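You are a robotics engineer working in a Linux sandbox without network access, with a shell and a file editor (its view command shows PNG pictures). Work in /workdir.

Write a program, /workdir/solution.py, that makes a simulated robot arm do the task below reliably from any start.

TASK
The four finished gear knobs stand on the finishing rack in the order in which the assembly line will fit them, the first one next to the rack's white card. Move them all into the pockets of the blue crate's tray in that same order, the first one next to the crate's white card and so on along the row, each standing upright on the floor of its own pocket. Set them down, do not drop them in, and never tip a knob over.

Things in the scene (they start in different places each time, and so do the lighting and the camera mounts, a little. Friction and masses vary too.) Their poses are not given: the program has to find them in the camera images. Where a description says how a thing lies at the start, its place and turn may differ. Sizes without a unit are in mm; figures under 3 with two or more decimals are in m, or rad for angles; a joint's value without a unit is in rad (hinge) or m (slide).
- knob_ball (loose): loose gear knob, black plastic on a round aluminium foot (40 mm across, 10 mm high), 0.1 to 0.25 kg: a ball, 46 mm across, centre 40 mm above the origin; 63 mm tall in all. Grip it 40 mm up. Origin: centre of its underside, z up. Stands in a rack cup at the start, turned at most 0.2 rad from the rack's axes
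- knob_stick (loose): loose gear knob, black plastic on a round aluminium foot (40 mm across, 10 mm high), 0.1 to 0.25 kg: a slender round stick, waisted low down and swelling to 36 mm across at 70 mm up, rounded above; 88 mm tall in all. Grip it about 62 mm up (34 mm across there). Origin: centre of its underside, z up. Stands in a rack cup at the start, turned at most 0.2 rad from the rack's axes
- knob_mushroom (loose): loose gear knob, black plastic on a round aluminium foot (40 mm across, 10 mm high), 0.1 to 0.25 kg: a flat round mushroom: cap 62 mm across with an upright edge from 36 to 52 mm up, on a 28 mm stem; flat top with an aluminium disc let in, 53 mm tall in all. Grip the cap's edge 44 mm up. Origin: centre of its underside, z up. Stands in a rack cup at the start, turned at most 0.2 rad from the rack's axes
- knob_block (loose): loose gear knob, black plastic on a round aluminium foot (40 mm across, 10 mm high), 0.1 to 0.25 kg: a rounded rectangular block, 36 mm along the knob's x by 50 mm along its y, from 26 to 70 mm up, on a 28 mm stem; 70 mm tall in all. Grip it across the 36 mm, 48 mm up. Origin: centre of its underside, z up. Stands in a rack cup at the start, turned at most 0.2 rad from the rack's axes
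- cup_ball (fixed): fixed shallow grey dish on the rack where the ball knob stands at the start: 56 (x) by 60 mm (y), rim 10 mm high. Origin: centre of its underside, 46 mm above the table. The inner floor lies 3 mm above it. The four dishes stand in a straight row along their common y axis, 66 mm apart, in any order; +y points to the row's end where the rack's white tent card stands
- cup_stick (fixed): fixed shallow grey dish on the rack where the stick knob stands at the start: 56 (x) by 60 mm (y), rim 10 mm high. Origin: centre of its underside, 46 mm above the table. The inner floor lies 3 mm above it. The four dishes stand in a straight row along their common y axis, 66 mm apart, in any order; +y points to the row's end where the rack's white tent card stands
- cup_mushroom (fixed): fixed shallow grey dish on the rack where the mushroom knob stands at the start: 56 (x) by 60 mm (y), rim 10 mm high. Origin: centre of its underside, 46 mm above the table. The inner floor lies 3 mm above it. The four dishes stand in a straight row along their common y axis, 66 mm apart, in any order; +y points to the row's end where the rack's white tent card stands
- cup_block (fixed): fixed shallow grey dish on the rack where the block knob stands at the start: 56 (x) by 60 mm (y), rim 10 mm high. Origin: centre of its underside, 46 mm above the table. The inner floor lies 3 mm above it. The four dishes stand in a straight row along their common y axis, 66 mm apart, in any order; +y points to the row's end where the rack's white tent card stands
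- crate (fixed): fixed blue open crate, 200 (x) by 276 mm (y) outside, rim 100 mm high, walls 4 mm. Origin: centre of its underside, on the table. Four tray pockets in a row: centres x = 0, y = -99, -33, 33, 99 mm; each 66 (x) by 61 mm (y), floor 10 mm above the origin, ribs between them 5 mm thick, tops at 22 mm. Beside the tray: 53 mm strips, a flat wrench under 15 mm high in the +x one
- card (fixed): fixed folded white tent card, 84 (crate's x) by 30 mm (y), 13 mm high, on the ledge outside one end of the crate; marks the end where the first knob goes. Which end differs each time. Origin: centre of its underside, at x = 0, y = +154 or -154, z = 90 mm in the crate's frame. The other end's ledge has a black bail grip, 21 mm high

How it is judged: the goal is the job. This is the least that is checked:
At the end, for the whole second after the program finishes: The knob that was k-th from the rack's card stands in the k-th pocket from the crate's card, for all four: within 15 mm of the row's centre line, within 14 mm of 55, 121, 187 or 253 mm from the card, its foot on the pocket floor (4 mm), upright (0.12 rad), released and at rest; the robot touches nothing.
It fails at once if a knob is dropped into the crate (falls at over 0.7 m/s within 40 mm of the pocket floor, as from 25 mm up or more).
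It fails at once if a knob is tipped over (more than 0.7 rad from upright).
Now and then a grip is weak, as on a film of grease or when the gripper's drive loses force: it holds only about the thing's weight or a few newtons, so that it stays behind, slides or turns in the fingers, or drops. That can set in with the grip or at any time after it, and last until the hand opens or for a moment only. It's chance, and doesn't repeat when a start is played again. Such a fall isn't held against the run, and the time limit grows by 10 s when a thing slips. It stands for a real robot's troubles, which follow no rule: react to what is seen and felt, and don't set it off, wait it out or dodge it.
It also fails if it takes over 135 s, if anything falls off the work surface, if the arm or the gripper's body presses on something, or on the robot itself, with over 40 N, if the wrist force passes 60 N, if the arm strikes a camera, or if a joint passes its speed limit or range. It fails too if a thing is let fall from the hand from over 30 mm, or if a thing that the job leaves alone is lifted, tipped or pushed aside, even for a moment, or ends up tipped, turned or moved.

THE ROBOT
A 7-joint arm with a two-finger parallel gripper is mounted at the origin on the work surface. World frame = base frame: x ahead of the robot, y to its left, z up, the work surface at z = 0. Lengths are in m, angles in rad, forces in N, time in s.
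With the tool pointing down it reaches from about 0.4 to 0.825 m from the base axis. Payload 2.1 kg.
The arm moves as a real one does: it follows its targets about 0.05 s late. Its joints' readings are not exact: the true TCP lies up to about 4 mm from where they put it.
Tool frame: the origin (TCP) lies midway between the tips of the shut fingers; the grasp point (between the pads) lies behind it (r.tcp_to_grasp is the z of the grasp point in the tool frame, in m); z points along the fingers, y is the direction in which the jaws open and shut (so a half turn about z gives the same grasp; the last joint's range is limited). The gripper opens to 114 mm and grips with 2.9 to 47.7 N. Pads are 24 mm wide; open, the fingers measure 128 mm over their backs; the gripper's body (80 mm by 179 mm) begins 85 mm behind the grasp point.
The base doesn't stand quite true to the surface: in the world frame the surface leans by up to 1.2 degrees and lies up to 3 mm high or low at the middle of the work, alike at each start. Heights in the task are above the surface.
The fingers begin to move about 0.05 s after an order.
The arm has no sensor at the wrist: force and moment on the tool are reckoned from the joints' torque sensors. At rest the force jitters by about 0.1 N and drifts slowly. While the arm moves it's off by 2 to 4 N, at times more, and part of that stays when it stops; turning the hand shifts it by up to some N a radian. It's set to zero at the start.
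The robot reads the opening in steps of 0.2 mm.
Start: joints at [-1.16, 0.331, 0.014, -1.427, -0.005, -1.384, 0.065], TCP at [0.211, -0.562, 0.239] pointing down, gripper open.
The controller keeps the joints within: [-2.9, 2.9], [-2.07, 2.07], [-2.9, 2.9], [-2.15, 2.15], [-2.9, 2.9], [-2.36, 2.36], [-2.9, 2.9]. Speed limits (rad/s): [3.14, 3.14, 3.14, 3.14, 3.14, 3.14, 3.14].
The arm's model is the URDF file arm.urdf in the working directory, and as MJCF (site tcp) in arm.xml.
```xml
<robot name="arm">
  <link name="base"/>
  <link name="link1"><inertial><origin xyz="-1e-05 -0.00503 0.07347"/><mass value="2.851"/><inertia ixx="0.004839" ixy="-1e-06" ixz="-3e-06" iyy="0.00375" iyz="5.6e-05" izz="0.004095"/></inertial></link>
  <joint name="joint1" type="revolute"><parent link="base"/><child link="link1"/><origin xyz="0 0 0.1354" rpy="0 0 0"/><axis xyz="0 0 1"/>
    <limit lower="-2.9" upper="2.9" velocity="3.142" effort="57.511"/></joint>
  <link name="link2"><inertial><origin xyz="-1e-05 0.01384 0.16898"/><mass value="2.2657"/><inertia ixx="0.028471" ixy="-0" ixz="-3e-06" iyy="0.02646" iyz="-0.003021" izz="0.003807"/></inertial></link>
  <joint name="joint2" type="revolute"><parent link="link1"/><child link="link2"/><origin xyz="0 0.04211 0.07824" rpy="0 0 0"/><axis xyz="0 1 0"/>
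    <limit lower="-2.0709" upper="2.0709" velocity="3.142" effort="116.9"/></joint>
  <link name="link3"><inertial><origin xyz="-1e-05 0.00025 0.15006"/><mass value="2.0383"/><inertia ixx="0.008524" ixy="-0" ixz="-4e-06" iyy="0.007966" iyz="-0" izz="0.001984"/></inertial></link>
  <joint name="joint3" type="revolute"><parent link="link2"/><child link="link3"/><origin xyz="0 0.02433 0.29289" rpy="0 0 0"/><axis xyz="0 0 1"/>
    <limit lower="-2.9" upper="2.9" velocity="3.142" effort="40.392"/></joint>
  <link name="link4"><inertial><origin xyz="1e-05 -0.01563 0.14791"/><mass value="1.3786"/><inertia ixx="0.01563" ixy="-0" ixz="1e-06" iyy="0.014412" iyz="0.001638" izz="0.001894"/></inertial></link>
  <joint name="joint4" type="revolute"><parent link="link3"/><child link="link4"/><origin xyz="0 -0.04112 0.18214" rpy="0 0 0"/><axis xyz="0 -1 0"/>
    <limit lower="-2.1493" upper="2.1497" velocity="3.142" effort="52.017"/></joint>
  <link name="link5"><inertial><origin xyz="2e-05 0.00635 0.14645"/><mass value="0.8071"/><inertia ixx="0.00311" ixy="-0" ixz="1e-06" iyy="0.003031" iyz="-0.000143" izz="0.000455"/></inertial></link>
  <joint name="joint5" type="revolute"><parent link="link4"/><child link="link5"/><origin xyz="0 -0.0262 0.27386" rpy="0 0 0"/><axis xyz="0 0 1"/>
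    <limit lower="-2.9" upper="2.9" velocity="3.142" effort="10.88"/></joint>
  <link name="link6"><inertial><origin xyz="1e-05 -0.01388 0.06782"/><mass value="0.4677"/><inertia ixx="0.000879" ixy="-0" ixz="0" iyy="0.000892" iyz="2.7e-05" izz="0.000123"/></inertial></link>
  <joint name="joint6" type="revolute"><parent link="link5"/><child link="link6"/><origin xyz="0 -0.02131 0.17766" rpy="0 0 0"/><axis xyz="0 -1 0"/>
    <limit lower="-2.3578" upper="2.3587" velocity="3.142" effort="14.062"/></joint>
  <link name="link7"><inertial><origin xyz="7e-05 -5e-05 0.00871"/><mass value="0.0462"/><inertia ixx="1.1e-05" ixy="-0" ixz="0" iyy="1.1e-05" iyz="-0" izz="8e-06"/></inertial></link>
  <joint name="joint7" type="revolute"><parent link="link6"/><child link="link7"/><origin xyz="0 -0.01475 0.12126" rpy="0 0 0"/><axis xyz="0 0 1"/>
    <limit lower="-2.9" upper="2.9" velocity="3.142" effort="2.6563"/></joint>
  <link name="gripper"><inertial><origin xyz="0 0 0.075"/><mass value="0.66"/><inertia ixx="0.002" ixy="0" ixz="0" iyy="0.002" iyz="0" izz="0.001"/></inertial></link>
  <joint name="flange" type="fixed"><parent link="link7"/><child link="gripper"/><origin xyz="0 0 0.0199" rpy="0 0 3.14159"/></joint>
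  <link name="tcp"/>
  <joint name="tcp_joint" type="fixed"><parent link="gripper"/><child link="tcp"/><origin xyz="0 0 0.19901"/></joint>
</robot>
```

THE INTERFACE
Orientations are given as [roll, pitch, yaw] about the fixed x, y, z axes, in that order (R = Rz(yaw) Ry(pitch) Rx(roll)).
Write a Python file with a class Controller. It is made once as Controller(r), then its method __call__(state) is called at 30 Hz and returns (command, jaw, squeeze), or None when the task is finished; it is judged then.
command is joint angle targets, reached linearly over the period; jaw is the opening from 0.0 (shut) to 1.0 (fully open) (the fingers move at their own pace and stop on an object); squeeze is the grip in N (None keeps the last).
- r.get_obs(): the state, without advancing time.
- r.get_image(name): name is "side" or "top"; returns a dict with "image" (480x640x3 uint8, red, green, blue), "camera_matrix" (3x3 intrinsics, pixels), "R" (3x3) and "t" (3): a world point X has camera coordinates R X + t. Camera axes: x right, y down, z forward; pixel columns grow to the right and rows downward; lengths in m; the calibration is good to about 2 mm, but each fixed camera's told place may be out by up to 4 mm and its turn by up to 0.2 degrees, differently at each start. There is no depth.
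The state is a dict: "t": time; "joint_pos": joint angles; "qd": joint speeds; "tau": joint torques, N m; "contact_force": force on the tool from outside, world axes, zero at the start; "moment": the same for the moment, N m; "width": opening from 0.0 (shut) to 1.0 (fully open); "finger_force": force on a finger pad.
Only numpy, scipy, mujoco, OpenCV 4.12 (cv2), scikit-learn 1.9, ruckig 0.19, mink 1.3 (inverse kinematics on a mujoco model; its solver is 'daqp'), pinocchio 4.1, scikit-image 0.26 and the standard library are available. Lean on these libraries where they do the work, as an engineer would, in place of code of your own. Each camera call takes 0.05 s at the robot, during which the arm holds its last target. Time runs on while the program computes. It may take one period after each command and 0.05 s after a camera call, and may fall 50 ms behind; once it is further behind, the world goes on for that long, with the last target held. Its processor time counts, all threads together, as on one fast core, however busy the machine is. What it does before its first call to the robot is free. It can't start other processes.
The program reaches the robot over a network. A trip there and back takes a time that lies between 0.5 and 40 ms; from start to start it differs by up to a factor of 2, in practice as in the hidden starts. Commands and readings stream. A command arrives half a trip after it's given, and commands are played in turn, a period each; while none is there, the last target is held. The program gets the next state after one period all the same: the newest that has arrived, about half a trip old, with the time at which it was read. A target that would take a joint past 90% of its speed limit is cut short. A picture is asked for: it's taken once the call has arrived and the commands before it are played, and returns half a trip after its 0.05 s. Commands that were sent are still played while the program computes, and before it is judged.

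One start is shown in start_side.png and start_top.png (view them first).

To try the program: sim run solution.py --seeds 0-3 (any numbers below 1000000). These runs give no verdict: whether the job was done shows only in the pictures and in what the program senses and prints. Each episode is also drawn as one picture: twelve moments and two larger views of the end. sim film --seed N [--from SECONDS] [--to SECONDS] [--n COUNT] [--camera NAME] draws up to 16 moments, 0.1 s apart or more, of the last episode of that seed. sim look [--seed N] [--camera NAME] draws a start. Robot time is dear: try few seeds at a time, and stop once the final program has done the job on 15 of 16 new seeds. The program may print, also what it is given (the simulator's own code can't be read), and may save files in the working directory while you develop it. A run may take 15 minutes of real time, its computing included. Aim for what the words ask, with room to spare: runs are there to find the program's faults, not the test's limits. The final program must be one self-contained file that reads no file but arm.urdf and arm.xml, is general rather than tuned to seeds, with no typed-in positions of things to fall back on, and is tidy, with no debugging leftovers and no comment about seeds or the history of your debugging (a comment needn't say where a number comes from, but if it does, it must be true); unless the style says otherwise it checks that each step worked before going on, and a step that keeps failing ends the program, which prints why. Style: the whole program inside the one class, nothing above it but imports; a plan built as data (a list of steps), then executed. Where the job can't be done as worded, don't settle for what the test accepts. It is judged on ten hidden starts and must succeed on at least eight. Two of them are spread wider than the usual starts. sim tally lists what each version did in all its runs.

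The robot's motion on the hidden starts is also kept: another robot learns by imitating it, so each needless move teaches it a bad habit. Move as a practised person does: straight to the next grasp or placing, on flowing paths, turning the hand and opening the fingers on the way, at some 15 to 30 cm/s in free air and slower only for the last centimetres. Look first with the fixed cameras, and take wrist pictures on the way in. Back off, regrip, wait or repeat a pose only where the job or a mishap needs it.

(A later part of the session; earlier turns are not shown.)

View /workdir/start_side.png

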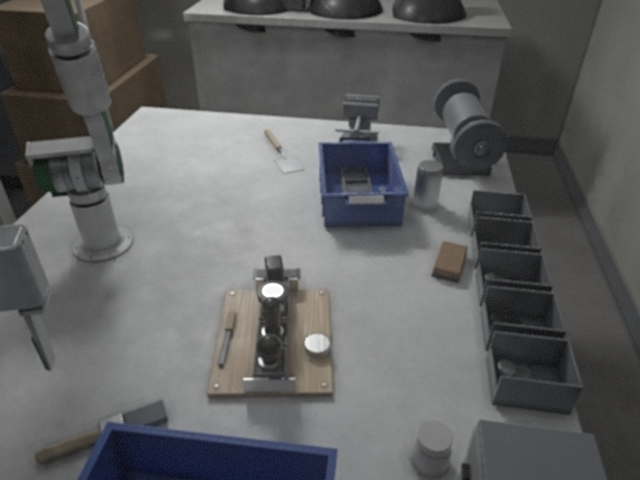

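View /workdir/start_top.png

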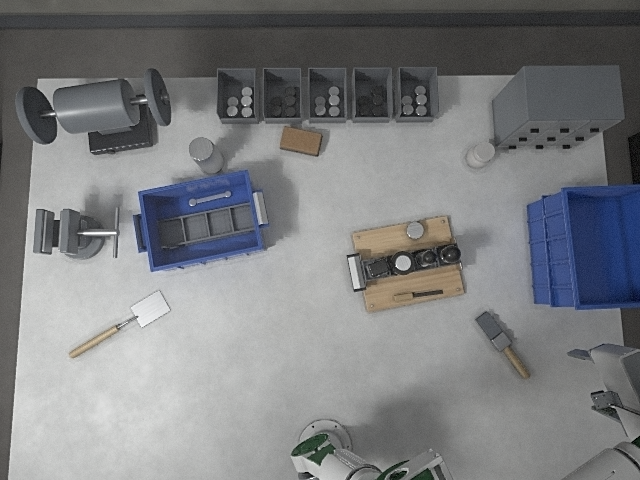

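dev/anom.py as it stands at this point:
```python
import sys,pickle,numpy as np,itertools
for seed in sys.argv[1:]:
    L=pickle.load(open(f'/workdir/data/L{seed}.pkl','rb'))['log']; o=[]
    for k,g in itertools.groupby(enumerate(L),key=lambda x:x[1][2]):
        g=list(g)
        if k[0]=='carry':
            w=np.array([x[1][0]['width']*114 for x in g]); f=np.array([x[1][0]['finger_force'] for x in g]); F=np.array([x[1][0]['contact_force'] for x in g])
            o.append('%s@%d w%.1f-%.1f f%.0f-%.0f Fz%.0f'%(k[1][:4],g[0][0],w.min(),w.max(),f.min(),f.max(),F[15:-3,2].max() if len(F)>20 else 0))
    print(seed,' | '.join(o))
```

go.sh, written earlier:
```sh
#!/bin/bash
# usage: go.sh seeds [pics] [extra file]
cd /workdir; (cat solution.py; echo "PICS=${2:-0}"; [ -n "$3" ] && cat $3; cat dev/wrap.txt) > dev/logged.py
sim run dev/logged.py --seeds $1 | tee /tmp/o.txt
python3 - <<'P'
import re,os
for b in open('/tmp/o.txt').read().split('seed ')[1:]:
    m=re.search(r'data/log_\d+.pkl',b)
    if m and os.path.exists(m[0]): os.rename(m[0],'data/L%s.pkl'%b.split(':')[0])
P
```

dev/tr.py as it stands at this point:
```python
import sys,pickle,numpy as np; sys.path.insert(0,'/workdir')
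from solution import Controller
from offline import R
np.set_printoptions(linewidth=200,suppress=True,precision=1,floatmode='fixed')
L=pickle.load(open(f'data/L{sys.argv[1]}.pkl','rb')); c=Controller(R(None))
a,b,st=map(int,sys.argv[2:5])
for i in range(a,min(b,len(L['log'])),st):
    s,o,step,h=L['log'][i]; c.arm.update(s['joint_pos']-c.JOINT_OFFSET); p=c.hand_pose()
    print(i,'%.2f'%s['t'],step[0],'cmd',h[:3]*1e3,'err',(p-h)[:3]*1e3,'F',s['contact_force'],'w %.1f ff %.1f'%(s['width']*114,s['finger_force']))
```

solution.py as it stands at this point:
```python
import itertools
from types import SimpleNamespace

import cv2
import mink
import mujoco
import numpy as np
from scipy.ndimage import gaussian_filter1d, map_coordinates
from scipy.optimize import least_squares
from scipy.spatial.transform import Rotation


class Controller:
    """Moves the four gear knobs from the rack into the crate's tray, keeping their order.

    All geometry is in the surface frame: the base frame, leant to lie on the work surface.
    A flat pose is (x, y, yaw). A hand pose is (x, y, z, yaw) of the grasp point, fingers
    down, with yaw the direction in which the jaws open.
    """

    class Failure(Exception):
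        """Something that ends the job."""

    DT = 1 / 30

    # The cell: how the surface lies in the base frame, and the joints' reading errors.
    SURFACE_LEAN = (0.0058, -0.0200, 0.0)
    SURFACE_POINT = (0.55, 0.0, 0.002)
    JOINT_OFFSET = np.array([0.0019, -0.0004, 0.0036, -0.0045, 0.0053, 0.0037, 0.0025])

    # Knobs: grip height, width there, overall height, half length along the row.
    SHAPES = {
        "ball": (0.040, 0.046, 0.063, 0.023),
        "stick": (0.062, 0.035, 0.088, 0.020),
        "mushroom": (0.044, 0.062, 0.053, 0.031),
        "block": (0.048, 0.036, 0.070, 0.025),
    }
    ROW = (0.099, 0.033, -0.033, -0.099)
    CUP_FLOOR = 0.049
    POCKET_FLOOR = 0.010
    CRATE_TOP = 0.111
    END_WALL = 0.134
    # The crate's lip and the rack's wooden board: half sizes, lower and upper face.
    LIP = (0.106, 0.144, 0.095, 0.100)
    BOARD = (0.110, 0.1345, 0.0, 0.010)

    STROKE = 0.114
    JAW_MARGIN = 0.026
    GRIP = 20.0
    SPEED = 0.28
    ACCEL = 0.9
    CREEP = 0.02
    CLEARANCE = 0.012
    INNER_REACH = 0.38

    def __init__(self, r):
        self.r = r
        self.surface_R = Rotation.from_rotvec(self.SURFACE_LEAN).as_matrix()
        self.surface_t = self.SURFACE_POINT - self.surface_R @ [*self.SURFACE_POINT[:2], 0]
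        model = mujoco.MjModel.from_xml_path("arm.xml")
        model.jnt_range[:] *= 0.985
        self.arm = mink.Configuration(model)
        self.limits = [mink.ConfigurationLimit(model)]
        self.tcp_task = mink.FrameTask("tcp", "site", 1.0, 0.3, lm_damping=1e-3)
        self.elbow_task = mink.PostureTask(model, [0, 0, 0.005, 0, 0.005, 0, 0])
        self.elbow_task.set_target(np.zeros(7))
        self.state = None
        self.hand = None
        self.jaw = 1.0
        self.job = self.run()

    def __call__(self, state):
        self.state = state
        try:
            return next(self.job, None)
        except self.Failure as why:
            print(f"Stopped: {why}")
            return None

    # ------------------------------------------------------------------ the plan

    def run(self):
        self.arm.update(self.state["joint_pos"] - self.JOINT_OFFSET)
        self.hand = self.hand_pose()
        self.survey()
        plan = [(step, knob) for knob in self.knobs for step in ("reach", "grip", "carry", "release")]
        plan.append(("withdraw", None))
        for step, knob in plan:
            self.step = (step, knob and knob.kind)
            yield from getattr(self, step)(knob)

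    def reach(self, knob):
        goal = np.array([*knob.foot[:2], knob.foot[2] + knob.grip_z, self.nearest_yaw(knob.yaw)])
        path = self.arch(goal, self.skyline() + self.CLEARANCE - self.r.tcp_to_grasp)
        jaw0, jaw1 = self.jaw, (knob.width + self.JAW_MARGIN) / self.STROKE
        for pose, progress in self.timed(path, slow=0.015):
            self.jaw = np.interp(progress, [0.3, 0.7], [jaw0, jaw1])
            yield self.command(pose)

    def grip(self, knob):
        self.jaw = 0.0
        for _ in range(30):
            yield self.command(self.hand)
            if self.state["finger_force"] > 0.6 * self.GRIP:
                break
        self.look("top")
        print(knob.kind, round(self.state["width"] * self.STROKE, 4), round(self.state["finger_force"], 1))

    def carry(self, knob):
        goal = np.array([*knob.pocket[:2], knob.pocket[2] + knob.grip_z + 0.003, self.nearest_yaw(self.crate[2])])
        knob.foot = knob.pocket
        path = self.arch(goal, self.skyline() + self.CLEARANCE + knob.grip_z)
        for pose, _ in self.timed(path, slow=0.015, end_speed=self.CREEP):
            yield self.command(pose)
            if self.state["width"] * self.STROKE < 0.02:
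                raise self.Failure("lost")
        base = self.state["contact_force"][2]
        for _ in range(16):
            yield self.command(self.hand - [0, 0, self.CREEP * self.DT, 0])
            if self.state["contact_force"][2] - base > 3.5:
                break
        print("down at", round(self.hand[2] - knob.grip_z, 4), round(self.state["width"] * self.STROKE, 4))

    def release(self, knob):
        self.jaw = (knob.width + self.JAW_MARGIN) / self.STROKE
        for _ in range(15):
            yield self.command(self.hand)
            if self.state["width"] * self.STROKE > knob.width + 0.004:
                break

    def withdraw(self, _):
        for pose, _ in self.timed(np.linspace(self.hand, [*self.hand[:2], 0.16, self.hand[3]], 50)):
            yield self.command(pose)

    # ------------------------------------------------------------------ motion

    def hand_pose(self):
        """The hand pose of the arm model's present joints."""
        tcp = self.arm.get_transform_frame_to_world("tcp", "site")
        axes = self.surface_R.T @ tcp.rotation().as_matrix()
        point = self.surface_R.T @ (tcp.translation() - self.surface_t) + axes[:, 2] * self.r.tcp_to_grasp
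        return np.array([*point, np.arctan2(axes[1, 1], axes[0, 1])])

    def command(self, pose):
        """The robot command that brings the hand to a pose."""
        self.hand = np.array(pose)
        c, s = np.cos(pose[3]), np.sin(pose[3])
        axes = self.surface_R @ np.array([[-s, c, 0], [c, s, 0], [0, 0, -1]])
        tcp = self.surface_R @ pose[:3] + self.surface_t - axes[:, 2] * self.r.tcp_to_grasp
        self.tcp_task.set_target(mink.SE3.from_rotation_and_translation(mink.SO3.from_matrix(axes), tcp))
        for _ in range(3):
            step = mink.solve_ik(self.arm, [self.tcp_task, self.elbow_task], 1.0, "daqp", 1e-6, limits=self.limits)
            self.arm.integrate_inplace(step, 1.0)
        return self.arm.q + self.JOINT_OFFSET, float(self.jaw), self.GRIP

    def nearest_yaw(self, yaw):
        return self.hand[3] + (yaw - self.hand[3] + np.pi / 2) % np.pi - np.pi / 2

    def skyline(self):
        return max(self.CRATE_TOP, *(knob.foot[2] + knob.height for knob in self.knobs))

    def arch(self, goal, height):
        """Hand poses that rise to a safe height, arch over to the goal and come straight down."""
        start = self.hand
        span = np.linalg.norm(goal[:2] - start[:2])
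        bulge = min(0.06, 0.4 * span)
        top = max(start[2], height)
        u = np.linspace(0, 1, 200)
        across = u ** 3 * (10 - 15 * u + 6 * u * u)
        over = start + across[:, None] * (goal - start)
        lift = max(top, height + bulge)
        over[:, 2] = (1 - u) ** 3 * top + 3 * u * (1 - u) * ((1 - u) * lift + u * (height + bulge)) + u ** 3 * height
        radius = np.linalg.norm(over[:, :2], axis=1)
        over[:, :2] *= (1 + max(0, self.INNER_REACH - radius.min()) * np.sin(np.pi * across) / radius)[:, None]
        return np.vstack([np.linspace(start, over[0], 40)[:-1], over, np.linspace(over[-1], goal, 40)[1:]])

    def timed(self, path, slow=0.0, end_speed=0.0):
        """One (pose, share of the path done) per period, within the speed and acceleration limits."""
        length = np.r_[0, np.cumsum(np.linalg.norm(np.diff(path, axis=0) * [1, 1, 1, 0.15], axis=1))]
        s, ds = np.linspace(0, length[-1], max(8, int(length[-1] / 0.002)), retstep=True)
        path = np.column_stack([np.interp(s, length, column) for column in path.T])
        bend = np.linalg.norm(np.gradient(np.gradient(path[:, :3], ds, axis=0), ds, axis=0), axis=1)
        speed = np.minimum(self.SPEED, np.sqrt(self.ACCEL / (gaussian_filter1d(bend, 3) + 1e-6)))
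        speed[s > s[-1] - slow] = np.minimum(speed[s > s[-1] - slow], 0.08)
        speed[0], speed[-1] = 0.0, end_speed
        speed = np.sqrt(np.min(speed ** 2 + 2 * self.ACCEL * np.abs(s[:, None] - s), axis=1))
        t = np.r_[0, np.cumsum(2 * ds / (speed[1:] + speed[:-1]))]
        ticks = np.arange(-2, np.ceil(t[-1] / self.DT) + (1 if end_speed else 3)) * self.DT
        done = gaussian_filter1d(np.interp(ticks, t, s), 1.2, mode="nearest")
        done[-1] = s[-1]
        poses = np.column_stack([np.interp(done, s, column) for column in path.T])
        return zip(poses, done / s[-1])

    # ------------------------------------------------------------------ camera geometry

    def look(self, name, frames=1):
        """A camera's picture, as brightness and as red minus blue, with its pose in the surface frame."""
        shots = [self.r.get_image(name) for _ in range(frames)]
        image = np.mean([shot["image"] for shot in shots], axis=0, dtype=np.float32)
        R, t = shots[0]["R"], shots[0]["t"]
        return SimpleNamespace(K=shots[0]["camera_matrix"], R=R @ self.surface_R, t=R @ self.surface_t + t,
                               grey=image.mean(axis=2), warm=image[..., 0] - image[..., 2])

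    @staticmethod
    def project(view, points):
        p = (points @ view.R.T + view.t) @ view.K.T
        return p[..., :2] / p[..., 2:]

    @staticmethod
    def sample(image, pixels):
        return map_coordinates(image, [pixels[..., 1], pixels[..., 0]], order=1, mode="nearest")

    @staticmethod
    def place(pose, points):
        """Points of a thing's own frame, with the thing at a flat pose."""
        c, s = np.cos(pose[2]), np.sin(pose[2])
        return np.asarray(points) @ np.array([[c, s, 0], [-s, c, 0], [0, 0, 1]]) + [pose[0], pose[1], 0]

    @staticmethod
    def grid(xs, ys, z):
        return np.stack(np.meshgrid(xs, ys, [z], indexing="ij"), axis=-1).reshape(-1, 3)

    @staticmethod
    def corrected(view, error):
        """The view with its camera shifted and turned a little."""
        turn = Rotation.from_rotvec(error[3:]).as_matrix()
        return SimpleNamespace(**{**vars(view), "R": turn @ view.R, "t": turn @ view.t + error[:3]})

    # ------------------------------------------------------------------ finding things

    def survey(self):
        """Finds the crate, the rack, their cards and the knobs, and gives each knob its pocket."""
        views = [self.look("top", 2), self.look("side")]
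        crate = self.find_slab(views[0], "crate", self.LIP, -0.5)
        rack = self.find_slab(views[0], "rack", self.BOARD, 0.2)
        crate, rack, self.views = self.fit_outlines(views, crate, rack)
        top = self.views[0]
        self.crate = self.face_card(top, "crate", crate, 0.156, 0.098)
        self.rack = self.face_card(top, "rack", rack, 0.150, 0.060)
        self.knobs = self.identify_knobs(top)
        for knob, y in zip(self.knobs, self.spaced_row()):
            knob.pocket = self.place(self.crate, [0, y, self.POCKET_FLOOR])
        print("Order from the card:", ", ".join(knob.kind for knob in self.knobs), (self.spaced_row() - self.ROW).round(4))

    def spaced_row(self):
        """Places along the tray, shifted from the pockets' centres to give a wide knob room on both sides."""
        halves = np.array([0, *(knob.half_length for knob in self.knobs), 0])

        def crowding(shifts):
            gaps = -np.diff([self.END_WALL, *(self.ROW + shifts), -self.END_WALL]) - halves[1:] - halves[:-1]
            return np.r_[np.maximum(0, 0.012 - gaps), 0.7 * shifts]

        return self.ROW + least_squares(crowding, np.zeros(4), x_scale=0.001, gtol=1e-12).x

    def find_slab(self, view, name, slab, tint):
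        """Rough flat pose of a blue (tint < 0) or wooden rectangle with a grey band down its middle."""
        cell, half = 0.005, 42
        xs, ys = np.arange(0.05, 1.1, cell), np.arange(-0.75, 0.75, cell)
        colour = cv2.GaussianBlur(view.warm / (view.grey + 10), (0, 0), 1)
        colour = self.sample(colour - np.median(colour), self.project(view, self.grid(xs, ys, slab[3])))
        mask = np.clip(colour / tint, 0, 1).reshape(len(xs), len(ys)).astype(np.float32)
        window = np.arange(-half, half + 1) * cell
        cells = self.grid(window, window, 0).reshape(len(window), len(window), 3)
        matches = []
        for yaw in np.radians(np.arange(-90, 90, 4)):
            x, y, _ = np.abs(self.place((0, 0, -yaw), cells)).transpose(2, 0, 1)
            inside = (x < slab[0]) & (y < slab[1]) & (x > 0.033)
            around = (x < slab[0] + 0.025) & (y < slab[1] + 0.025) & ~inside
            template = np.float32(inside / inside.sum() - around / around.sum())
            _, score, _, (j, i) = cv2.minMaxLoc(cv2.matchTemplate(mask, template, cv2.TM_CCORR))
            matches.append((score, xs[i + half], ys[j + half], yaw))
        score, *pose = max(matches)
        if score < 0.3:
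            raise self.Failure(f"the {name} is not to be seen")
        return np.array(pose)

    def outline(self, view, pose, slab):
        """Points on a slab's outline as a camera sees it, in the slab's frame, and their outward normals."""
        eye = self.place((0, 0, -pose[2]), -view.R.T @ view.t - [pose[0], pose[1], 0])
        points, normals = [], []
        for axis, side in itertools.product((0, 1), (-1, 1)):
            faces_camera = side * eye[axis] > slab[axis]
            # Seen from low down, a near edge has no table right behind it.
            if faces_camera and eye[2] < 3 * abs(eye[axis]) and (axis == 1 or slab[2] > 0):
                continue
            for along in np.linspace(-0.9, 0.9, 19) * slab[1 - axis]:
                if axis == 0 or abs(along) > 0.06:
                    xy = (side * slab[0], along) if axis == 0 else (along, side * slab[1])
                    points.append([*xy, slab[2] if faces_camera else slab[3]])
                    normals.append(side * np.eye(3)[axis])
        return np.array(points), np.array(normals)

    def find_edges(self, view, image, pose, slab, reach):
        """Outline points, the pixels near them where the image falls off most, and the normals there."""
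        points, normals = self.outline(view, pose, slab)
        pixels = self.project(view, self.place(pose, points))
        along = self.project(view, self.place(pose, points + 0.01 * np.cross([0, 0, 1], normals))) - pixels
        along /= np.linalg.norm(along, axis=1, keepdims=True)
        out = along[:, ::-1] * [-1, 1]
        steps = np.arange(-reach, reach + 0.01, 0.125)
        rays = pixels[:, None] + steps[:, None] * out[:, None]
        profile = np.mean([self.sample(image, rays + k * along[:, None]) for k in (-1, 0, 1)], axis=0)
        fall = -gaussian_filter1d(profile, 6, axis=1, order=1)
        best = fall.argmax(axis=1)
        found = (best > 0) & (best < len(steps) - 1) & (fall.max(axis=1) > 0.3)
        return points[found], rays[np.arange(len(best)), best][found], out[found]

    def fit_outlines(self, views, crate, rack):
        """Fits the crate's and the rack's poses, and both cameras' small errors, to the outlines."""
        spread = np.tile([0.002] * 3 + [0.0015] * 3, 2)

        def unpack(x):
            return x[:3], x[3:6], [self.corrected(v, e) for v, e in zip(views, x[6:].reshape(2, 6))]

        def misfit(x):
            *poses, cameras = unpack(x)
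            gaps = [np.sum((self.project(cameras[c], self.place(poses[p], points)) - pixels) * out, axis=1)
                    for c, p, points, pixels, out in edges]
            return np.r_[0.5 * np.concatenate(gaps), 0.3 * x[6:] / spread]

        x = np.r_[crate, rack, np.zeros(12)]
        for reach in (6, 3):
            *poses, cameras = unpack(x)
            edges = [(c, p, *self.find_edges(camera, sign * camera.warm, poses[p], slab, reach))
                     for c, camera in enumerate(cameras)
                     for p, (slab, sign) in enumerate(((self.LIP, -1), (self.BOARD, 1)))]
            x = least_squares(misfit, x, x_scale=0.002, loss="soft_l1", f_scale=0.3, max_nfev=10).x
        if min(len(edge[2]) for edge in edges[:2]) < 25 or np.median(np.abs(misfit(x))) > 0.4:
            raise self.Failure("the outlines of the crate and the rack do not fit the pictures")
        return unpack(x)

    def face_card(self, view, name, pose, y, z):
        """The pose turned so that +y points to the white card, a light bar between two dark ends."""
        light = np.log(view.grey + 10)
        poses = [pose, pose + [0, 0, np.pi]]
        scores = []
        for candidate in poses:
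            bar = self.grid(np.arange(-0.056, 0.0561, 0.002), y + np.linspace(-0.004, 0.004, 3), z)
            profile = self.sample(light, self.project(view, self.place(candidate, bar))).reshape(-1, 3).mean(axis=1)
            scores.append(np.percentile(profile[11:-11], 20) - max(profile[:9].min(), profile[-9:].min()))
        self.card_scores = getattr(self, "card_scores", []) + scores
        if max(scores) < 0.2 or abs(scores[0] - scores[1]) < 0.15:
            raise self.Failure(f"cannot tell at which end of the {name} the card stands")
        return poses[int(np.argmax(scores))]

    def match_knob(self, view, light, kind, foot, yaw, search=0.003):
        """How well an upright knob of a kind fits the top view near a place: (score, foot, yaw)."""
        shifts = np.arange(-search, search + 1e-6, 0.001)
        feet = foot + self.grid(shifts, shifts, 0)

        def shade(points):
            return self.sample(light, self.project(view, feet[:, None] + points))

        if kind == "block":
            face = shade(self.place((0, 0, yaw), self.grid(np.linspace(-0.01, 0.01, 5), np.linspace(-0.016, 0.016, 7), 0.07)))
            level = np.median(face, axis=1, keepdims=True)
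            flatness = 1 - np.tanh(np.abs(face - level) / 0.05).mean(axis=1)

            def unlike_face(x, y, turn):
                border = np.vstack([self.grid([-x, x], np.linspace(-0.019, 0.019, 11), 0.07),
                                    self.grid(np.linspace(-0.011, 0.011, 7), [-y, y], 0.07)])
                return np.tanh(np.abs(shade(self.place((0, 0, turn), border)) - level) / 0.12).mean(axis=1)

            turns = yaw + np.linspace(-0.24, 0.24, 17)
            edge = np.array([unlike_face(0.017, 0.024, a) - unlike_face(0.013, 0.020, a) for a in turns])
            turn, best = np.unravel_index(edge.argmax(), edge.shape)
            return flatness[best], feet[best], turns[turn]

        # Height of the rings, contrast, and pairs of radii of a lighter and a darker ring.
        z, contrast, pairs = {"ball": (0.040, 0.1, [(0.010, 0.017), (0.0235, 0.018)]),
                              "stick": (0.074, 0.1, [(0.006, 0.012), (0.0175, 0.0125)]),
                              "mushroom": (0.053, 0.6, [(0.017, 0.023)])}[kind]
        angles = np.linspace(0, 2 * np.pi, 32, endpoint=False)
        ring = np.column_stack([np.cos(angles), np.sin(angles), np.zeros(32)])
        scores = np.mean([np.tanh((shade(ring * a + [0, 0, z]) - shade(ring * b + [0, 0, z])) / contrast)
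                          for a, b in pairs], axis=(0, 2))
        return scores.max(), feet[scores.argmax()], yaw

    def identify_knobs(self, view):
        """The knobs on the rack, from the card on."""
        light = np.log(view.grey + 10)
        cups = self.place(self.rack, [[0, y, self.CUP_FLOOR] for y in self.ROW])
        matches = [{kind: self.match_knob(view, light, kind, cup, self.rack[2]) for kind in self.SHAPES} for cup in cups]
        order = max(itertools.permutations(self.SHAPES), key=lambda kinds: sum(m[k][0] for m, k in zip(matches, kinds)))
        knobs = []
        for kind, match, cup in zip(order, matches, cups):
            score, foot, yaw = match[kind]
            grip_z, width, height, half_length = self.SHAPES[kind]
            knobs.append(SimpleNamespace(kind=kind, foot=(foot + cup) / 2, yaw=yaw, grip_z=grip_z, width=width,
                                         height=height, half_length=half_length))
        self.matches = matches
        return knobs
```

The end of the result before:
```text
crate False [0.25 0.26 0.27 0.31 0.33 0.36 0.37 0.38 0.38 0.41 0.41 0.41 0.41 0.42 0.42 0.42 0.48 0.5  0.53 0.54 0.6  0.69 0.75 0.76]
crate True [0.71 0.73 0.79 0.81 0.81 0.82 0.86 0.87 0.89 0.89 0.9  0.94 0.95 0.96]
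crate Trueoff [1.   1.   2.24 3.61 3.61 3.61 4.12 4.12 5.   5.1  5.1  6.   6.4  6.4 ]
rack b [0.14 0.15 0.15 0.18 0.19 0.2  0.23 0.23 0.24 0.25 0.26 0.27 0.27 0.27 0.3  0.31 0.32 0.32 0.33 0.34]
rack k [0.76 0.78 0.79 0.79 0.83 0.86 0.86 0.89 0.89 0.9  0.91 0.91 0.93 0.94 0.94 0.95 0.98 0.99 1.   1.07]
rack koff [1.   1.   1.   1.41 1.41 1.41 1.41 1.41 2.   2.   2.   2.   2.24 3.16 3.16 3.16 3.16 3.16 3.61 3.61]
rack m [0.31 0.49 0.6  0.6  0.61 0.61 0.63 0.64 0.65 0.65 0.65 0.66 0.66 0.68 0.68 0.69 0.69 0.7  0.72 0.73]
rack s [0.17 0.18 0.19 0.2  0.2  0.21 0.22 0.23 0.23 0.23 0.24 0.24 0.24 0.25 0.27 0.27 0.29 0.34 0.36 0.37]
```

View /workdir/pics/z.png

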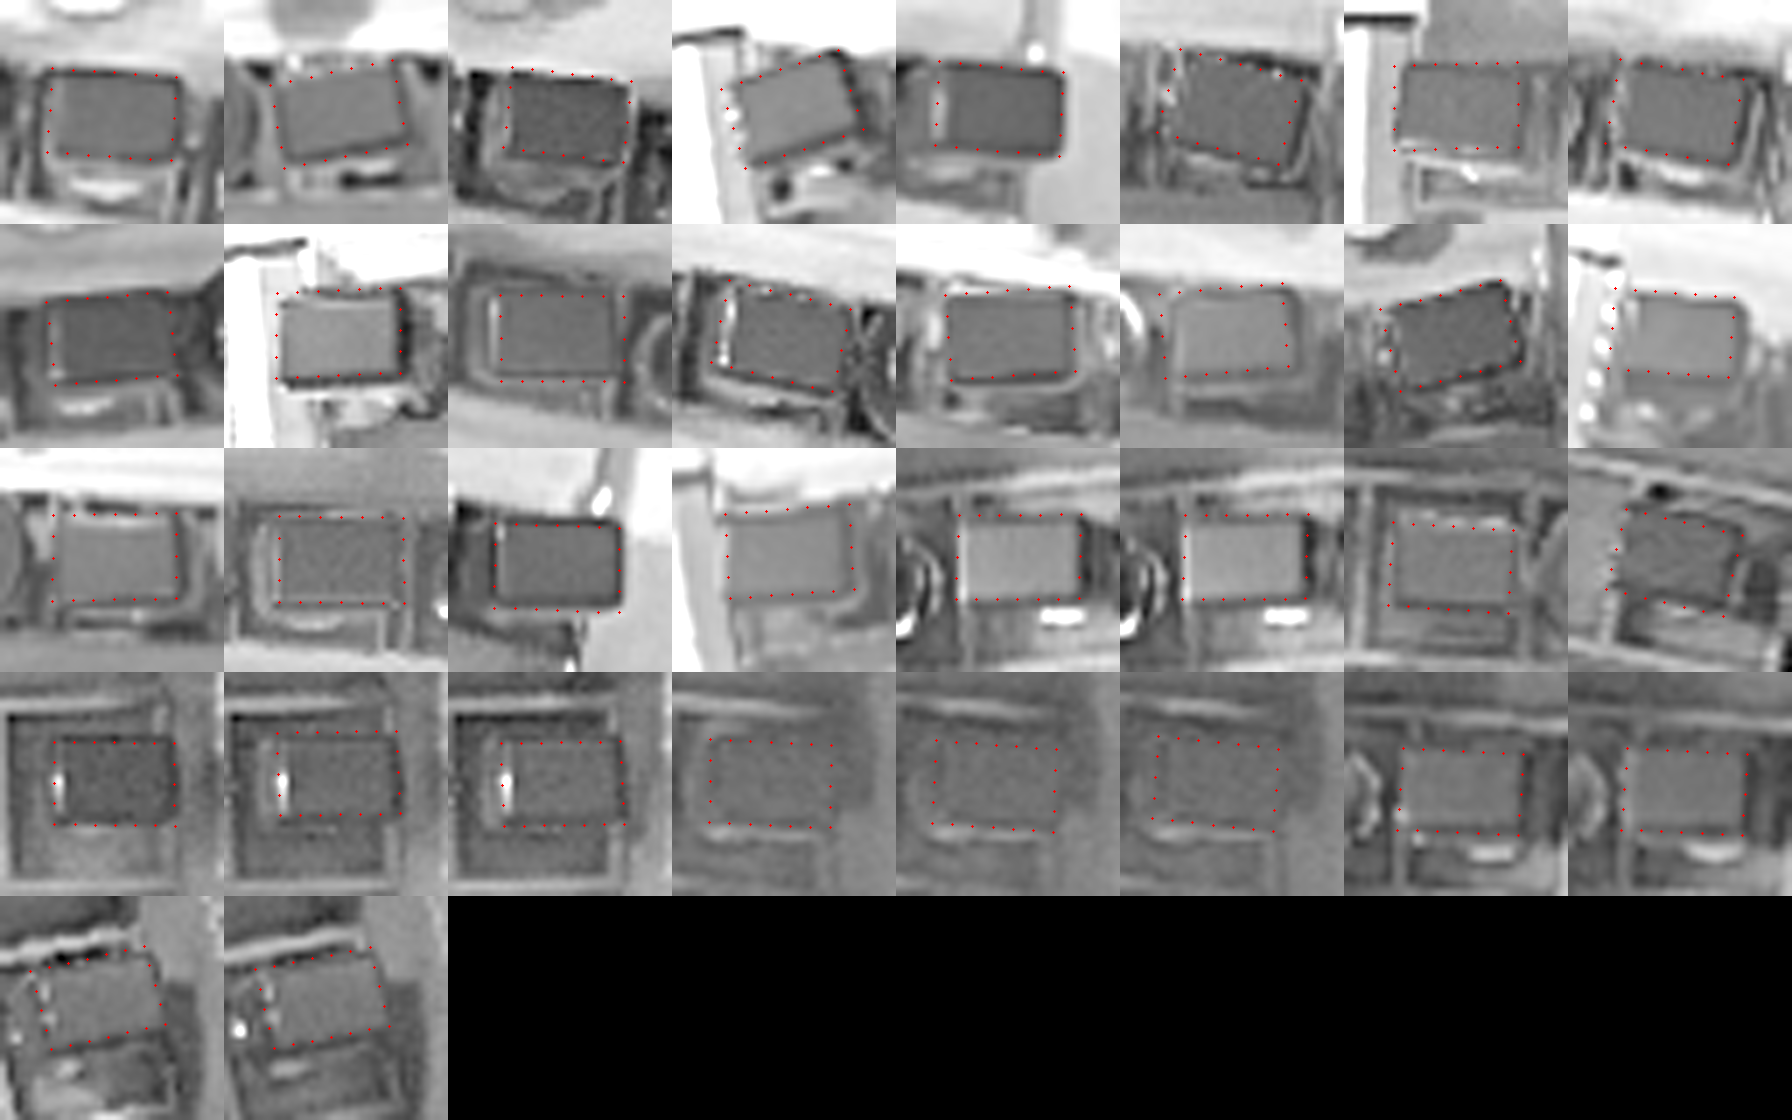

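```bash
cd /workdir; python3 - <<'E'
s=open('solution.py').read()
a=s.index("    # ------------------------------------------------------------------ the plan"); b=s.index("    # ------------------------------------------------------------------ camera geometry")
s=s[:a]+'''    # ------------------------------------------------------------------ the plan

    def make_plan(self, remedy=()):
        """The steps still to do, as (step, knob) pairs."""
        moves = [(step, knob) for knob in self.knobs if not knob.placed for step in self.CYCLE]
        return [*remedy, *moves, ("inspect", None)]

    def run(self):
        self.arm.update(self.state["joint_pos"] - self.JOINT_OFFSET)
        self.hand = self.felt_pose()
        self.survey()
        plan = self.make_plan()
        while plan:
            step, knob = self.step = plan.pop(0)
            try:
                yield from getattr(self, step)(knob)
            except self.Mishap as mishap:
                knob, why, remedy = mishap.args
                print(f"{self.state['t']:.1f} s: the {knob.kind} knob {why}")
                knob.placed = False
                knob.mishaps += 1
                if knob.mishaps > self.MAX_MISHAPS:
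                    raise self.Failure(f"too many mishaps with the {knob.kind} knob") from None
                yield from self.brake()
                plan = self.make_plan([(step, knob) for step in remedy])
        print("All four knobs stand in their pockets.")

    # ------------------------------------------------------------------ the steps

    def reach(self, knob):
        """Brings the open jaws round a knob."""
        goal = np.array([*knob.foot[:2], knob.foot[2] + knob.grip_z, self.nearest_yaw(knob.yaw)])
        start, jaws = self.hand, [self.jaw, knob.width + self.JAW_MARGIN]
        for pose in self.timed(self.arch(goal, -self.r.tcp_to_grasp), slow=0.012):
            self.jaw = np.interp(self.way_across(start, pose, goal), [0.2, 0.8], jaws)
            yield self.command(pose)
            if self.push() > self.BUMP:
                raise self.Mishap(knob, "was not where the fingers came down", ["search"])

    def grip(self, knob):
        """Shuts the jaws, checks the last placing meanwhile, and checks the grip by width and force."""
        self.jaw, self.squeeze = 0.0, self.GRIP
        yield self.command(self.hand)
        if any(other.placed and not other.confirmed for other in self.knobs):
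            self.check_placings(final=False)
        widths = []
        for _ in range(30):
            yield self.command(self.hand)
            widths.append(self.opening())
            if self.state["finger_force"] > 1 and len(widths) > 1 and abs(widths[-2] - widths[-1]) < 0.0005:
                break
        if abs(self.opening() - knob.width) > 0.006:
            raise self.Mishap(knob, f"was not found in the grip ({self.opening() * 1000:.0f} mm)", ["search"])
        if self.state["finger_force"] < 0.85 * self.GRIP:
            raise self.Mishap(knob, "is gripped weakly", ["release"])
        knob.held_width, knob.held_force, knob.slipped = self.opening(), self.state["finger_force"], False

    def carry(self, knob):
        """Takes a knob to just above its pocket. A grip that weakens early on is better taken afresh."""
        start = self.hand
        goal = np.array([*knob.pocket[:2], knob.pocket[2] + knob.grip_z + self.HOVER, self.nearest_yaw(self.crate[2])])
        for pose in self.timed(self.arch(goal, knob.grip_z, knob), end_speed=self.APPROACH):
            yield self.command(pose)
            self.check_held(knob)
            if self.grip_gives(knob) and not knob.slipped:
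                knob.slipped = True
                if np.linalg.norm(pose[:2] - start[:2]) < 0.03:
                    raise self.Mishap(knob, "is slipping", ["put_back", "release"])
                self.squeeze = self.FIRM_GRIP
            if self.push() > self.BUMP:
                knob.slipped = True
                knob.pocket[:2] += 0.03 * (self.crate[:2] - knob.pocket[:2])
                raise self.Mishap(knob, "bumped into something", ["put_back", "release"])

    def set_down(self, knob):
        """Lowers a knob onto its pocket's floor and notes whether that felt as it should."""
        error = yield from self.lower(knob, knob.pocket[2])
        knob.foot, knob.yaw, knob.placed = knob.pocket.copy(), self.hand[3], True
        knob.felt_right = abs(error) < 0.004 and not self.grip_gives(knob)
        knob.confirmed = False
        print("down", knob.kind, round(error * 1000, 1), knob.slipped)

    def put_back(self, knob):
        """Returns a knob to where it was picked up."""
        goal = np.array([*knob.foot[:2], knob.foot[2] + knob.grip_z + self.HOVER, self.nearest_yaw(knob.yaw)])
        if self.hand[2] > goal[2]:
            for pose in self.timed(self.arch(goal, knob.grip_z, knob), end_speed=self.APPROACH):
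                yield self.command(pose)
                self.check_held(knob)
        yield from self.lower(knob, knob.foot[2])

    def release(self, knob):
        """Opens the jaws until they are free of the knob."""
        self.jaw, self.squeeze = knob.width + self.JAW_MARGIN, self.GRIP
        for _ in range(45):
            yield self.command(self.hand)
            if self.opening() > knob.width + (0.004 if knob.placed else 0.8 * self.JAW_MARGIN):
                return
        raise self.Failure("the jaws do not open")

    def search(self, knob):
        """Looks for a knob that is not where it should be."""
        self.jaw = max(self.opening(), knob.width + self.JAW_MARGIN)
        spots = np.array([[*self.hand[:2], 0], knob.foot])
        yield from self.stand_clear(np.vstack([spots + [0, y, 0] for y in (-0.1, 0, 0.1)]))
        self.look("top", 2)
        raise self.Failure("lost")

    def inspect(self, _):
        """Takes the hand out of the crate and out of the camera's way, and checks the placings."""
        yield from self.stand_clear(np.array([knob.foot for knob in self.knobs if not knob.confirmed]))
        self.check_placings(final=True)

    # ------------------------------------------------------------------ feeling

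    def opening(self):
        return self.state["width"] * self.STROKE

    def push(self):
        """How much the upward force on the hand has just risen."""
        return self.lifts[-1] - np.median(self.lifts[-12:-2] or self.lifts)

    def grip_gives(self, knob):
        return self.state["finger_force"] < knob.held_force - 1.2 or abs(self.opening() - knob.held_width) > 0.0025

    def check_held(self, knob):
        """Raises a mishap if the knob has left the fingers."""
        if self.opening() > knob.width - 0.007:
            return
        self.jaw = knob.width + self.JAW_MARGIN
        away = self.felt_pose()[:3] - knob.foot
        if np.linalg.norm(away[:2]) < 0.01 and away[2] < knob.height + 0.025:
            raise self.Mishap(knob, "stayed behind", ["release"])
        raise self.Mishap(knob, "fell out of the fingers", ["search"])

    def lower(self, knob, floor):
        """Descends ever more slowly until the held knob touches. Returns how far above the floor it did."""
        level = floor + knob.grip_z
        while self.hand[2] > level - 0.005:
            height = self.hand[2] - level
            wanted = np.interp(height, [0.002, 0.015, self.HOVER], [self.CREEP, 0.06, self.APPROACH])
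            if knob.slipped:
                wanted = min(wanted, 2 * self.CREEP)
            speed = np.clip(wanted, -self.stride[2] / self.DT - 0.04, -self.stride[2] / self.DT + 0.02)
            yield self.command(self.hand - [0, 0, speed * self.DT, 0])
            self.check_held(knob)
            if self.push() > (self.TOUCH if height < 0.004 else 1.5 * self.TOUCH):
                break
        touched = self.felt_pose()[2]
        self.hand[2] = max(self.hand[2], touched - 0.001)
        return touched - level

    # ------------------------------------------------------------------ motion

    def felt_pose(self):
        """The hand pose that the joint readings give."""
        self.sensed.update(self.state["joint_pos"] - self.JOINT_OFFSET)
        tcp = self.sensed.get_transform_frame_to_world("tcp", "site")
        axes = self.surface_R.T @ tcp.rotation().as_matrix()
        point = self.surface_R.T @ (tcp.translation() - self.surface_t) + axes[:, 2] * self.r.tcp_to_grasp
        return np.array([*point, np.arctan2(axes[1, 1], axes[0, 1])])

    def command(self, pose):
        """The robot command that brings the hand to a pose."""
        self.stride, self.hand = pose - self.hand, np.array(pose)
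        c, s = np.cos(pose[3]), np.sin(pose[3])
        axes = self.surface_R @ np.array([[-s, c, 0], [c, s, 0], [0, 0, -1]])
        tcp = self.surface_R @ pose[:3] + self.surface_t - axes[:, 2] * self.r.tcp_to_grasp
        self.tcp_task.set_target(mink.SE3.from_rotation_and_translation(mink.SO3.from_matrix(axes), tcp))
        for _ in range(3):
            step = mink.solve_ik(self.arm, [self.tcp_task, self.elbow_task], 1.0, "daqp", 1e-6, limits=self.limits)
            self.arm.integrate_inplace(step, 1.0)
        return self.arm.q + self.JOINT_OFFSET, min(1.0, float(self.jaw) / self.STROKE), self.squeeze

    def brake(self):
        """Brings the hand to rest; if it has run into something, eases off instead."""
        if self.push() > self.BUMP:
            yield self.command(np.r_[self.felt_pose()[:3], self.hand[3]])
            return
        stride = self.stride
        periods = int(np.linalg.norm(stride[:3]) / (2.5 * self.ACCEL * self.DT ** 2))
        for share in np.linspace(1, 0, periods + 2)[1:]:
            yield self.command(self.hand + share * stride)

    def nearest_yaw(self, yaw):
        return self.hand[3] + (yaw - self.hand[3] + np.pi / 2) % np.pi - np.pi / 2

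    @staticmethod
    def way_across(start, pose, goal):
        span = np.linalg.norm(goal[:2] - start[:2])
        return np.linalg.norm(pose[:2] - start[:2]) / span if span > 0.005 else 1.0

    def skyline(self, start, goal, held=None):
        """The height of the tallest thing under the straight way between two points."""
        way = np.linspace(start[:2], goal[:2], 30)
        tops = [knob.foot[2] + knob.height for knob in self.knobs
                if knob is not held and np.linalg.norm(way - knob.foot[:2], axis=1).min() < 0.06]
        return max([self.CRATE_TOP, *tops])

    def arch(self, goal, hang, held=None):
        """Hand poses that rise, arch over to the goal and come straight down.

        Whatever hangs up to `hang` below the grasp point passes clear of all things on the way.
        """
        start = self.hand
        span = np.linalg.norm(goal[:2] - start[:2])
        if span < 0.006:
            return np.linspace(start, goal, 20)
        height = max(goal[2], self.skyline(start, goal, held) + self.CLEARANCE + hang)
        first, apex = max(start[2], height), height + min(0.05, 0.3 * span)
        u = np.linspace(0, 1, 200)
        across = u ** 3 * (10 - 15 * u + 6 * u * u)
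        over = start + across[:, None] * (goal - start)
        over[:, 2] = (1 - u) ** 3 * first + 3 * u * (1 - u) * ((1 - u) * max(first, apex) + u * apex) + u ** 3 * height
        radius = np.linalg.norm(over[:, :2], axis=1)
        over[:, :2] *= (1 + max(0, self.INNER_REACH - radius.min()) * np.sin(np.pi * across) / radius)[:, None]
        return np.vstack([start, over, goal])

    def timed(self, path, slow=0.0, end_speed=0.0):
        """One hand pose per period along a path, within the speed and acceleration limits."""
        length = np.r_[0, np.cumsum(np.linalg.norm(np.diff(path, axis=0) * [1, 1, 1, 0.15], axis=1))]
        if length[-1] < 0.001:
            return path[-1:]
        s, ds = np.linspace(0, length[-1], max(8, int(length[-1] / 0.002)), retstep=True)
        path = np.column_stack([np.interp(s, length, column) for column in path.T])
        bend = np.linalg.norm(np.gradient(np.gradient(path[:, :3], ds, axis=0), ds, axis=0), axis=1)
        speed = np.minimum(self.SPEED, np.sqrt(self.ACCEL / (gaussian_filter1d(bend, 3) + 1e-6)))
        speed = np.where(s > s[-1] - slow, np.minimum(speed, 0.08), speed)
        speed[0], speed[-1] = 0.0, end_speed
        speed = np.sqrt(np.min(speed ** 2 + 2 * self.ACCEL * np.abs(s[:, None] - s), axis=1))
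        t = np.r_[0, np.cumsum(2 * ds / (speed[1:] + speed[:-1]))]
        ticks = np.arange(-1, t[-1] / self.DT + 5) * self.DT
        done = np.interp(ticks, np.r_[t, t[-1] + 1], np.r_[s, s[-1] + end_speed])
        done = gaussian_filter1d(done, 1.2, mode="nearest")
        done = done[done < s[-1]] if end_speed else np.r_[done[done < s[-1] - 0.0003], s[-1]]
        return np.column_stack([np.interp(done, s, column) for column in path.T])

    def stand_clear(self, spots):
        """Lifts the hand and swings it aside, no further than the top camera needs to see some spots."""
        height = max(self.hand[2], self.CUP_FLOOR + 0.125)
        goals = [np.r_[self.place((0, 0, swing), self.hand[:3])[:2], height, self.hand[3]]
                 for swing in sorted(np.arange(-1.2, 1.21, 0.05), key=abs)]
        goals = [goal for goal in goals if abs(goal[1]) < max(self.SIDE_REACH, abs(self.hand[1]) + 0.001)]
        goal = min(goals, key=lambda goal: self.hidden(goal, spots).sum())
        for pose in self.timed(self.arch(goal, -self.r.tcp_to_grasp)):
            yield self.command(pose)
        yield self.command(self.hand)

    def hidden(self, pose, spots):
        """For each spot, whether the arm, with the hand at a pose, hides a knob there from the top camera."""
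        swing = np.arctan2(pose[1], pose[0]) - np.arctan2(self.hand[1], self.hand[0])
        elbow = self.place((0, 0, swing), self.arm.data.body("link4").xpos)
        wrist = pose[:3] + [0, 0, 0.33]
        body = self.place(pose[[0, 1, 3]], self.grid([-0.06, 0, 0.06], [0], pose[2] + 0.12))
        arm = np.vstack([np.linspace(elbow, wrist, 12), np.linspace(wrist, pose[:3], 8), body])
        eye = -self.views[0].R.T @ self.views[0].t
        rays = spots + [0, 0, 0.05] - eye
        rays /= np.linalg.norm(rays, axis=1, keepdims=True)
        return np.linalg.norm(np.cross(rays[:, None], arm - eye), axis=2).min(axis=1) < 0.085

'''+s[b:]
s=s.replace('''    DT = 1 / 30
''','''    class Mishap(Exception):
        """A step went wrong. Holds the knob, what happened to it, and the steps that put it right."""

    CYCLE = ("reach", "grip", "carry", "set_down", "release")
    MAX_MISHAPS = 5
    DT = 1 / 30
''')
s=s.replace('''    SPEED = 0.28
''','''    FIRM_GRIP = 32.0
    TOUCH = 3.5
    BUMP = 12.0
    HOVER = 0.035
    APPROACH = 0.12
    SIDE_REACH = 0.35
    SPEED = 0.28
''')
s=s.replace('''        self.jaw = 1.0
        self.job''','''        self.stride = np.zeros(4)
        self.jaw = self.STROKE
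        self.squeeze = self.GRIP
        self.lifts = []
        self.job''')
s=s.replace('''        self.limits = [''','''        self.sensed = mink.Configuration(model)
        self.limits = [''')
s=s.replace('''        self.state = state
''','''        self.state = state
        self.lifts = [*self.lifts[-11:], state["contact_force"][2]]
''')
s=s.replace(", (self.spaced_row() - self.ROW).round(4))",")")
a=s.index('        if kind == "block":\n'); b=s.index("        # Height of the rings")
s=s[:a]+'''        if kind == "block":
            # The top face is evenly lit, and the shade steps at each of its four sides.
            face = self.grid(np.linspace(-0.011, 0.011, 5), np.linspace(-0.017, 0.017, 7), 0.07)
            face = shade(self.place((0, 0, yaw), face))
            evenness = 1 - np.tanh(np.abs(face - np.median(face, axis=1, keepdims=True)) / 0.08).mean(axis=1)

            def sides(x, y, turn):
                along = np.linspace(-1, 1, 10)
                lines = [self.grid([k * x], 0.018 * along, 0.07) for k in (-1, 1)]
                lines += [self.grid(0.011 * along, [k * y], 0.07) for k in (-1, 1)]
                return shade(self.place((0, 0, turn), np.vstack(lines))).reshape(-1, 4, 10)

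            turns = yaw + np.linspace(-0.24, 0.24, 17)
            steps = np.array([sides(0.017, 0.024, turn) - sides(0.014, 0.021, turn) for turn in turns])
            scores = evenness * (np.abs(np.tanh(steps / 0.08).mean(axis=3)) @ [0.36, 0.36, 0.24, 0.24])
            turn, best = np.unravel_index(scores.argmax(), scores.shape)
            return scores.max(), feet[best], turns[turn]

'''+s[b:]
s=s.replace("        light = np.log(view.grey + 10)\n","").replace("self.sample(light,","self.sample(view.light,").replace("view, light, kind","view, kind")
s=s.replace('''        R, t = shots[0]["R"], shots[0]["t"]
        return SimpleNamespace(K=shots[0]["camera_matrix"], R=R @ self.surface_R, t=R @ self.surface_t + t,
                               grey=image.mean(axis=2), warm=image[..., 0] - image[..., 2])
''','''        R, t, grey = shots[0]["R"], shots[0]["t"], image.mean(axis=2)
        view = SimpleNamespace(K=shots[0]["camera_matrix"], R=R @ self.surface_R, t=R @ self.surface_t + t,
                               grey=grey, light=cv2.GaussianBlur(np.log(grey + 10), (0, 0), 0.5),
                               warm=image[..., 0] - image[..., 2])
        return self.corrected(view, self.camera_errors[name])
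''')
s=s.replace("        self.state = None\n",'        self.camera_errors = {"top": np.zeros(6), "side": np.zeros(6)}\n        self.state = None\n')
s=s.replace('''        return unpack(x)
''','''        self.camera_errors = {"top": x[6:12], "side": x[12:]}
        return unpack(x)
''')
s=s.replace('''foot=(foot + cup) / 2, yaw=yaw, grip_z=grip_z, width=width,
                                         height=height, half_length=half_length))''','''foot=(3 * foot + cup) / 4, yaw=yaw, grip_z=grip_z, width=width,
                                         height=height, half_length=half_length,
                                         placed=False, confirmed=False, mishaps=0))''')
s+='''
    def check_placings(self, final):
        """Confirms by the top camera that the knobs set down stand in their pockets.

        Until the final check, a knob that felt right as it touched down gets the benefit of the doubt.
        """
        view = self.look("top")
        for knob in self.knobs:
            if not knob.placed or knob.confirmed or self.hidden(self.hand, knob.foot[None])[0]:
                continue
            score, foot, _ = self.match_knob(view, knob.kind, knob.foot, knob.yaw, 0.008)
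            print("  check", knob.kind, round(score, 2), ((foot - knob.foot)[:2] * 1000).round())
            knob.confirmed = score > 0.5
            if not knob.confirmed and (final or not knob.felt_right):
                raise self.Mishap(knob, "is not seen standing in its pocket", ["search"])
'''
open('solution.py','w').write(s)
w=open('dev/wrap.txt').read()
w=w.replace("s.log.append((st,out,s.step,","s.log.append((st,out,(s.step[0],s.step[1] and s.step[1].kind),").replace("s.step!=s.last","s.step is not s.last")
open('dev/wrap.txt','w').write(w)
E
sed -i "s/c.arm.update(s\['joint_pos'\]-c.JOINT_OFFSET); p=c.hand_pose()/c.state=s; p=c.felt_pose()/" dev/tr.py
OMP_NUM_THREADS=1 python3 dev/offline.py | cut -c1-8,85-; dev/go.sh 24-27 | grep -v "picture\|data/log\|printed"; python3 dev/anom.py 24 25 26 27
```

```text
0 True [45 0.746 0.969 0.949] 0.33
1 True [24 0.895 0.787 0.787] 0.34
2 True [02 0.626 0.718 0.946] 0.29
3 True [33 0.929 0.816 0.685] 0.31
4 True [59 0.943 0.805 0.716] 0.3
5 True [0.92  0.77  0.875 0.66 ] 0.31
6 True [14 0.67  0.852 0.873] 0.3
7 True [0.937 0.676 0.7   0.749] 0.3
8 True [0.963 0.788 0.944 0.778] 0.33
9 True [55 0.906 0.707 0.897] 0.34
10 True 891 0.73  0.838 0.914] 0.34
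11 True 98  0.799 0.925 0.761] 0.33
12 True [0.944 0.836 0.856 0.718] 0.35
13 True [0.751 0.912 0.724 0.871] 0.32
14 True 914 0.942 0.828 0.608] 0.31
15 True 691 0.952 0.806 0.772] 0.33
16 True [0.993 0.932 0.629 0.946] 0.36
17 True 791 0.852 0.724 0.886] 0.35
18 True 846 0.917 0.99  0.762] 0.34
19 True 688 0.907 0.904 0.863] 0.34
ball [ 0
block [0
stick [0
mushroom
seed 24: ran (30.99 s, 0.12 s of it while the program computed)
  peaks (forces smoothed over 0.04 s; joint_speed as a share of its limit): {'wrist_N': 6.1, 'joint_speed': 0.26}
    Order from the card: stick, mushroom, ball, block
    down stick 0.6 False
      check stick 0.91 [-3.  1.]
    down mushroom 0.7 False
      check mushroom 0.93 [-3.  3.]
    down ball 0.7 False
      check ball 0.7 [-4.  2.]
    down block 0.9 False
      check block 0.49 [-6.  7.]
    27.9 s: the block knob is not seen standing in its pocket
    Stopped: lost
seed 25: ran (29.64 s, 0.22 s of it while the program computed)
  peaks (forces smoothed over 0.04 s; joint_speed as a share of its limit): {'wrist_N': 7.34, 'joint_speed': 0.26}
    Order from the card: mushroom, block, ball, stick
    down mushroom 0.3 False
      check mushroom 0.86 [-3. -2.]
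    down block 0.2 False
      check block 0.71 [-2.  0.]
    down ball -0.0 False
      check ball 0.86 [-3. -4.]
    down stick -0.2 False
      check stick 0.61 [-3. -2.]
    All four knobs stand in their pockets.
seed 26: ran (28.67 s, 0.12 s of it while the program computed)
  peaks (forces smoothed over 0.04 s; joint_speed as a share of its limit): {'wrist_N': 7.67, 'joint_speed': 0.31}
    Order from the card: block, mushroom, stick, ball
    down block 0.3 False
      check block 0.66 [-3. -4.]
    down mushroom 0.3 False
      check mushroom 0.87 [-4. -3.]
    down stick -0.1 False
      check stick 0.81 [-3. -3.]
    down ball 0.0 False
      check ball 0.62 [-4. -2.]
    All four knobs stand in their pockets.
seed 27: ran (32.09 s, 0.17 s of it while the program computed)
  peaks (forces smoothed over 0.04 s; joint_speed as a share of its limit): {'wrist_N': 7.91, 'joint_speed': 0.28}
    Order from the card: block, stick, ball, mushroom
    down block 0.5 False
      check block 0.41 [-3.  2.]
    down stick 0.4 False
      check block 0.35 [ 0. -5.]
      check stick 0.9 [0. 0.]
    down ball 0.5 False
      check block 0.39 [ 0. -5.]
      check ball 0.92 [0. 1.]
    down mushroom 1.0 False
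      check block 0.36 [ 0. -6.]
    29.1 s: the block knob is not seen standing in its pocket
    Stopped: lost
4 run
24 stic@125 w34.5-34.5 f20-20 Fz0 | mush@305 w61.9-61.9 f20-20 Fz0 | ball@487 w45.3-45.3 f20-20 Fz-1 | bloc@667 w36.0-36.0 f20-20 Fz0
25 mush@87 w61.9-61.9 f20-20 Fz1 | bloc@284 w36.0-36.0 f20-20 Fz1 | ball@481 w45.3-45.3 f20-20 Fz2 | stic@684 w34.5-34.5 f20-20 Fz1
26 bloc@96 w36.0-36.0 f20-20 Fz-1 | mush@248 w61.9-61.9 f20-20 Fz-0 | stic@431 w34.5-34.5 f20-20 Fz-0 | ball@637 w45.3-45.3 f20-20 Fz0
27 bloc@132 w36.0-36.0 f20-20 Fz0 | stic@322 w34.5-34.5 f20-20 Fz1 | ball@504 w45.3-45.3 f20-20 Fz0 | mush@686 w61.9-61.9 f20-20 Fz1
```

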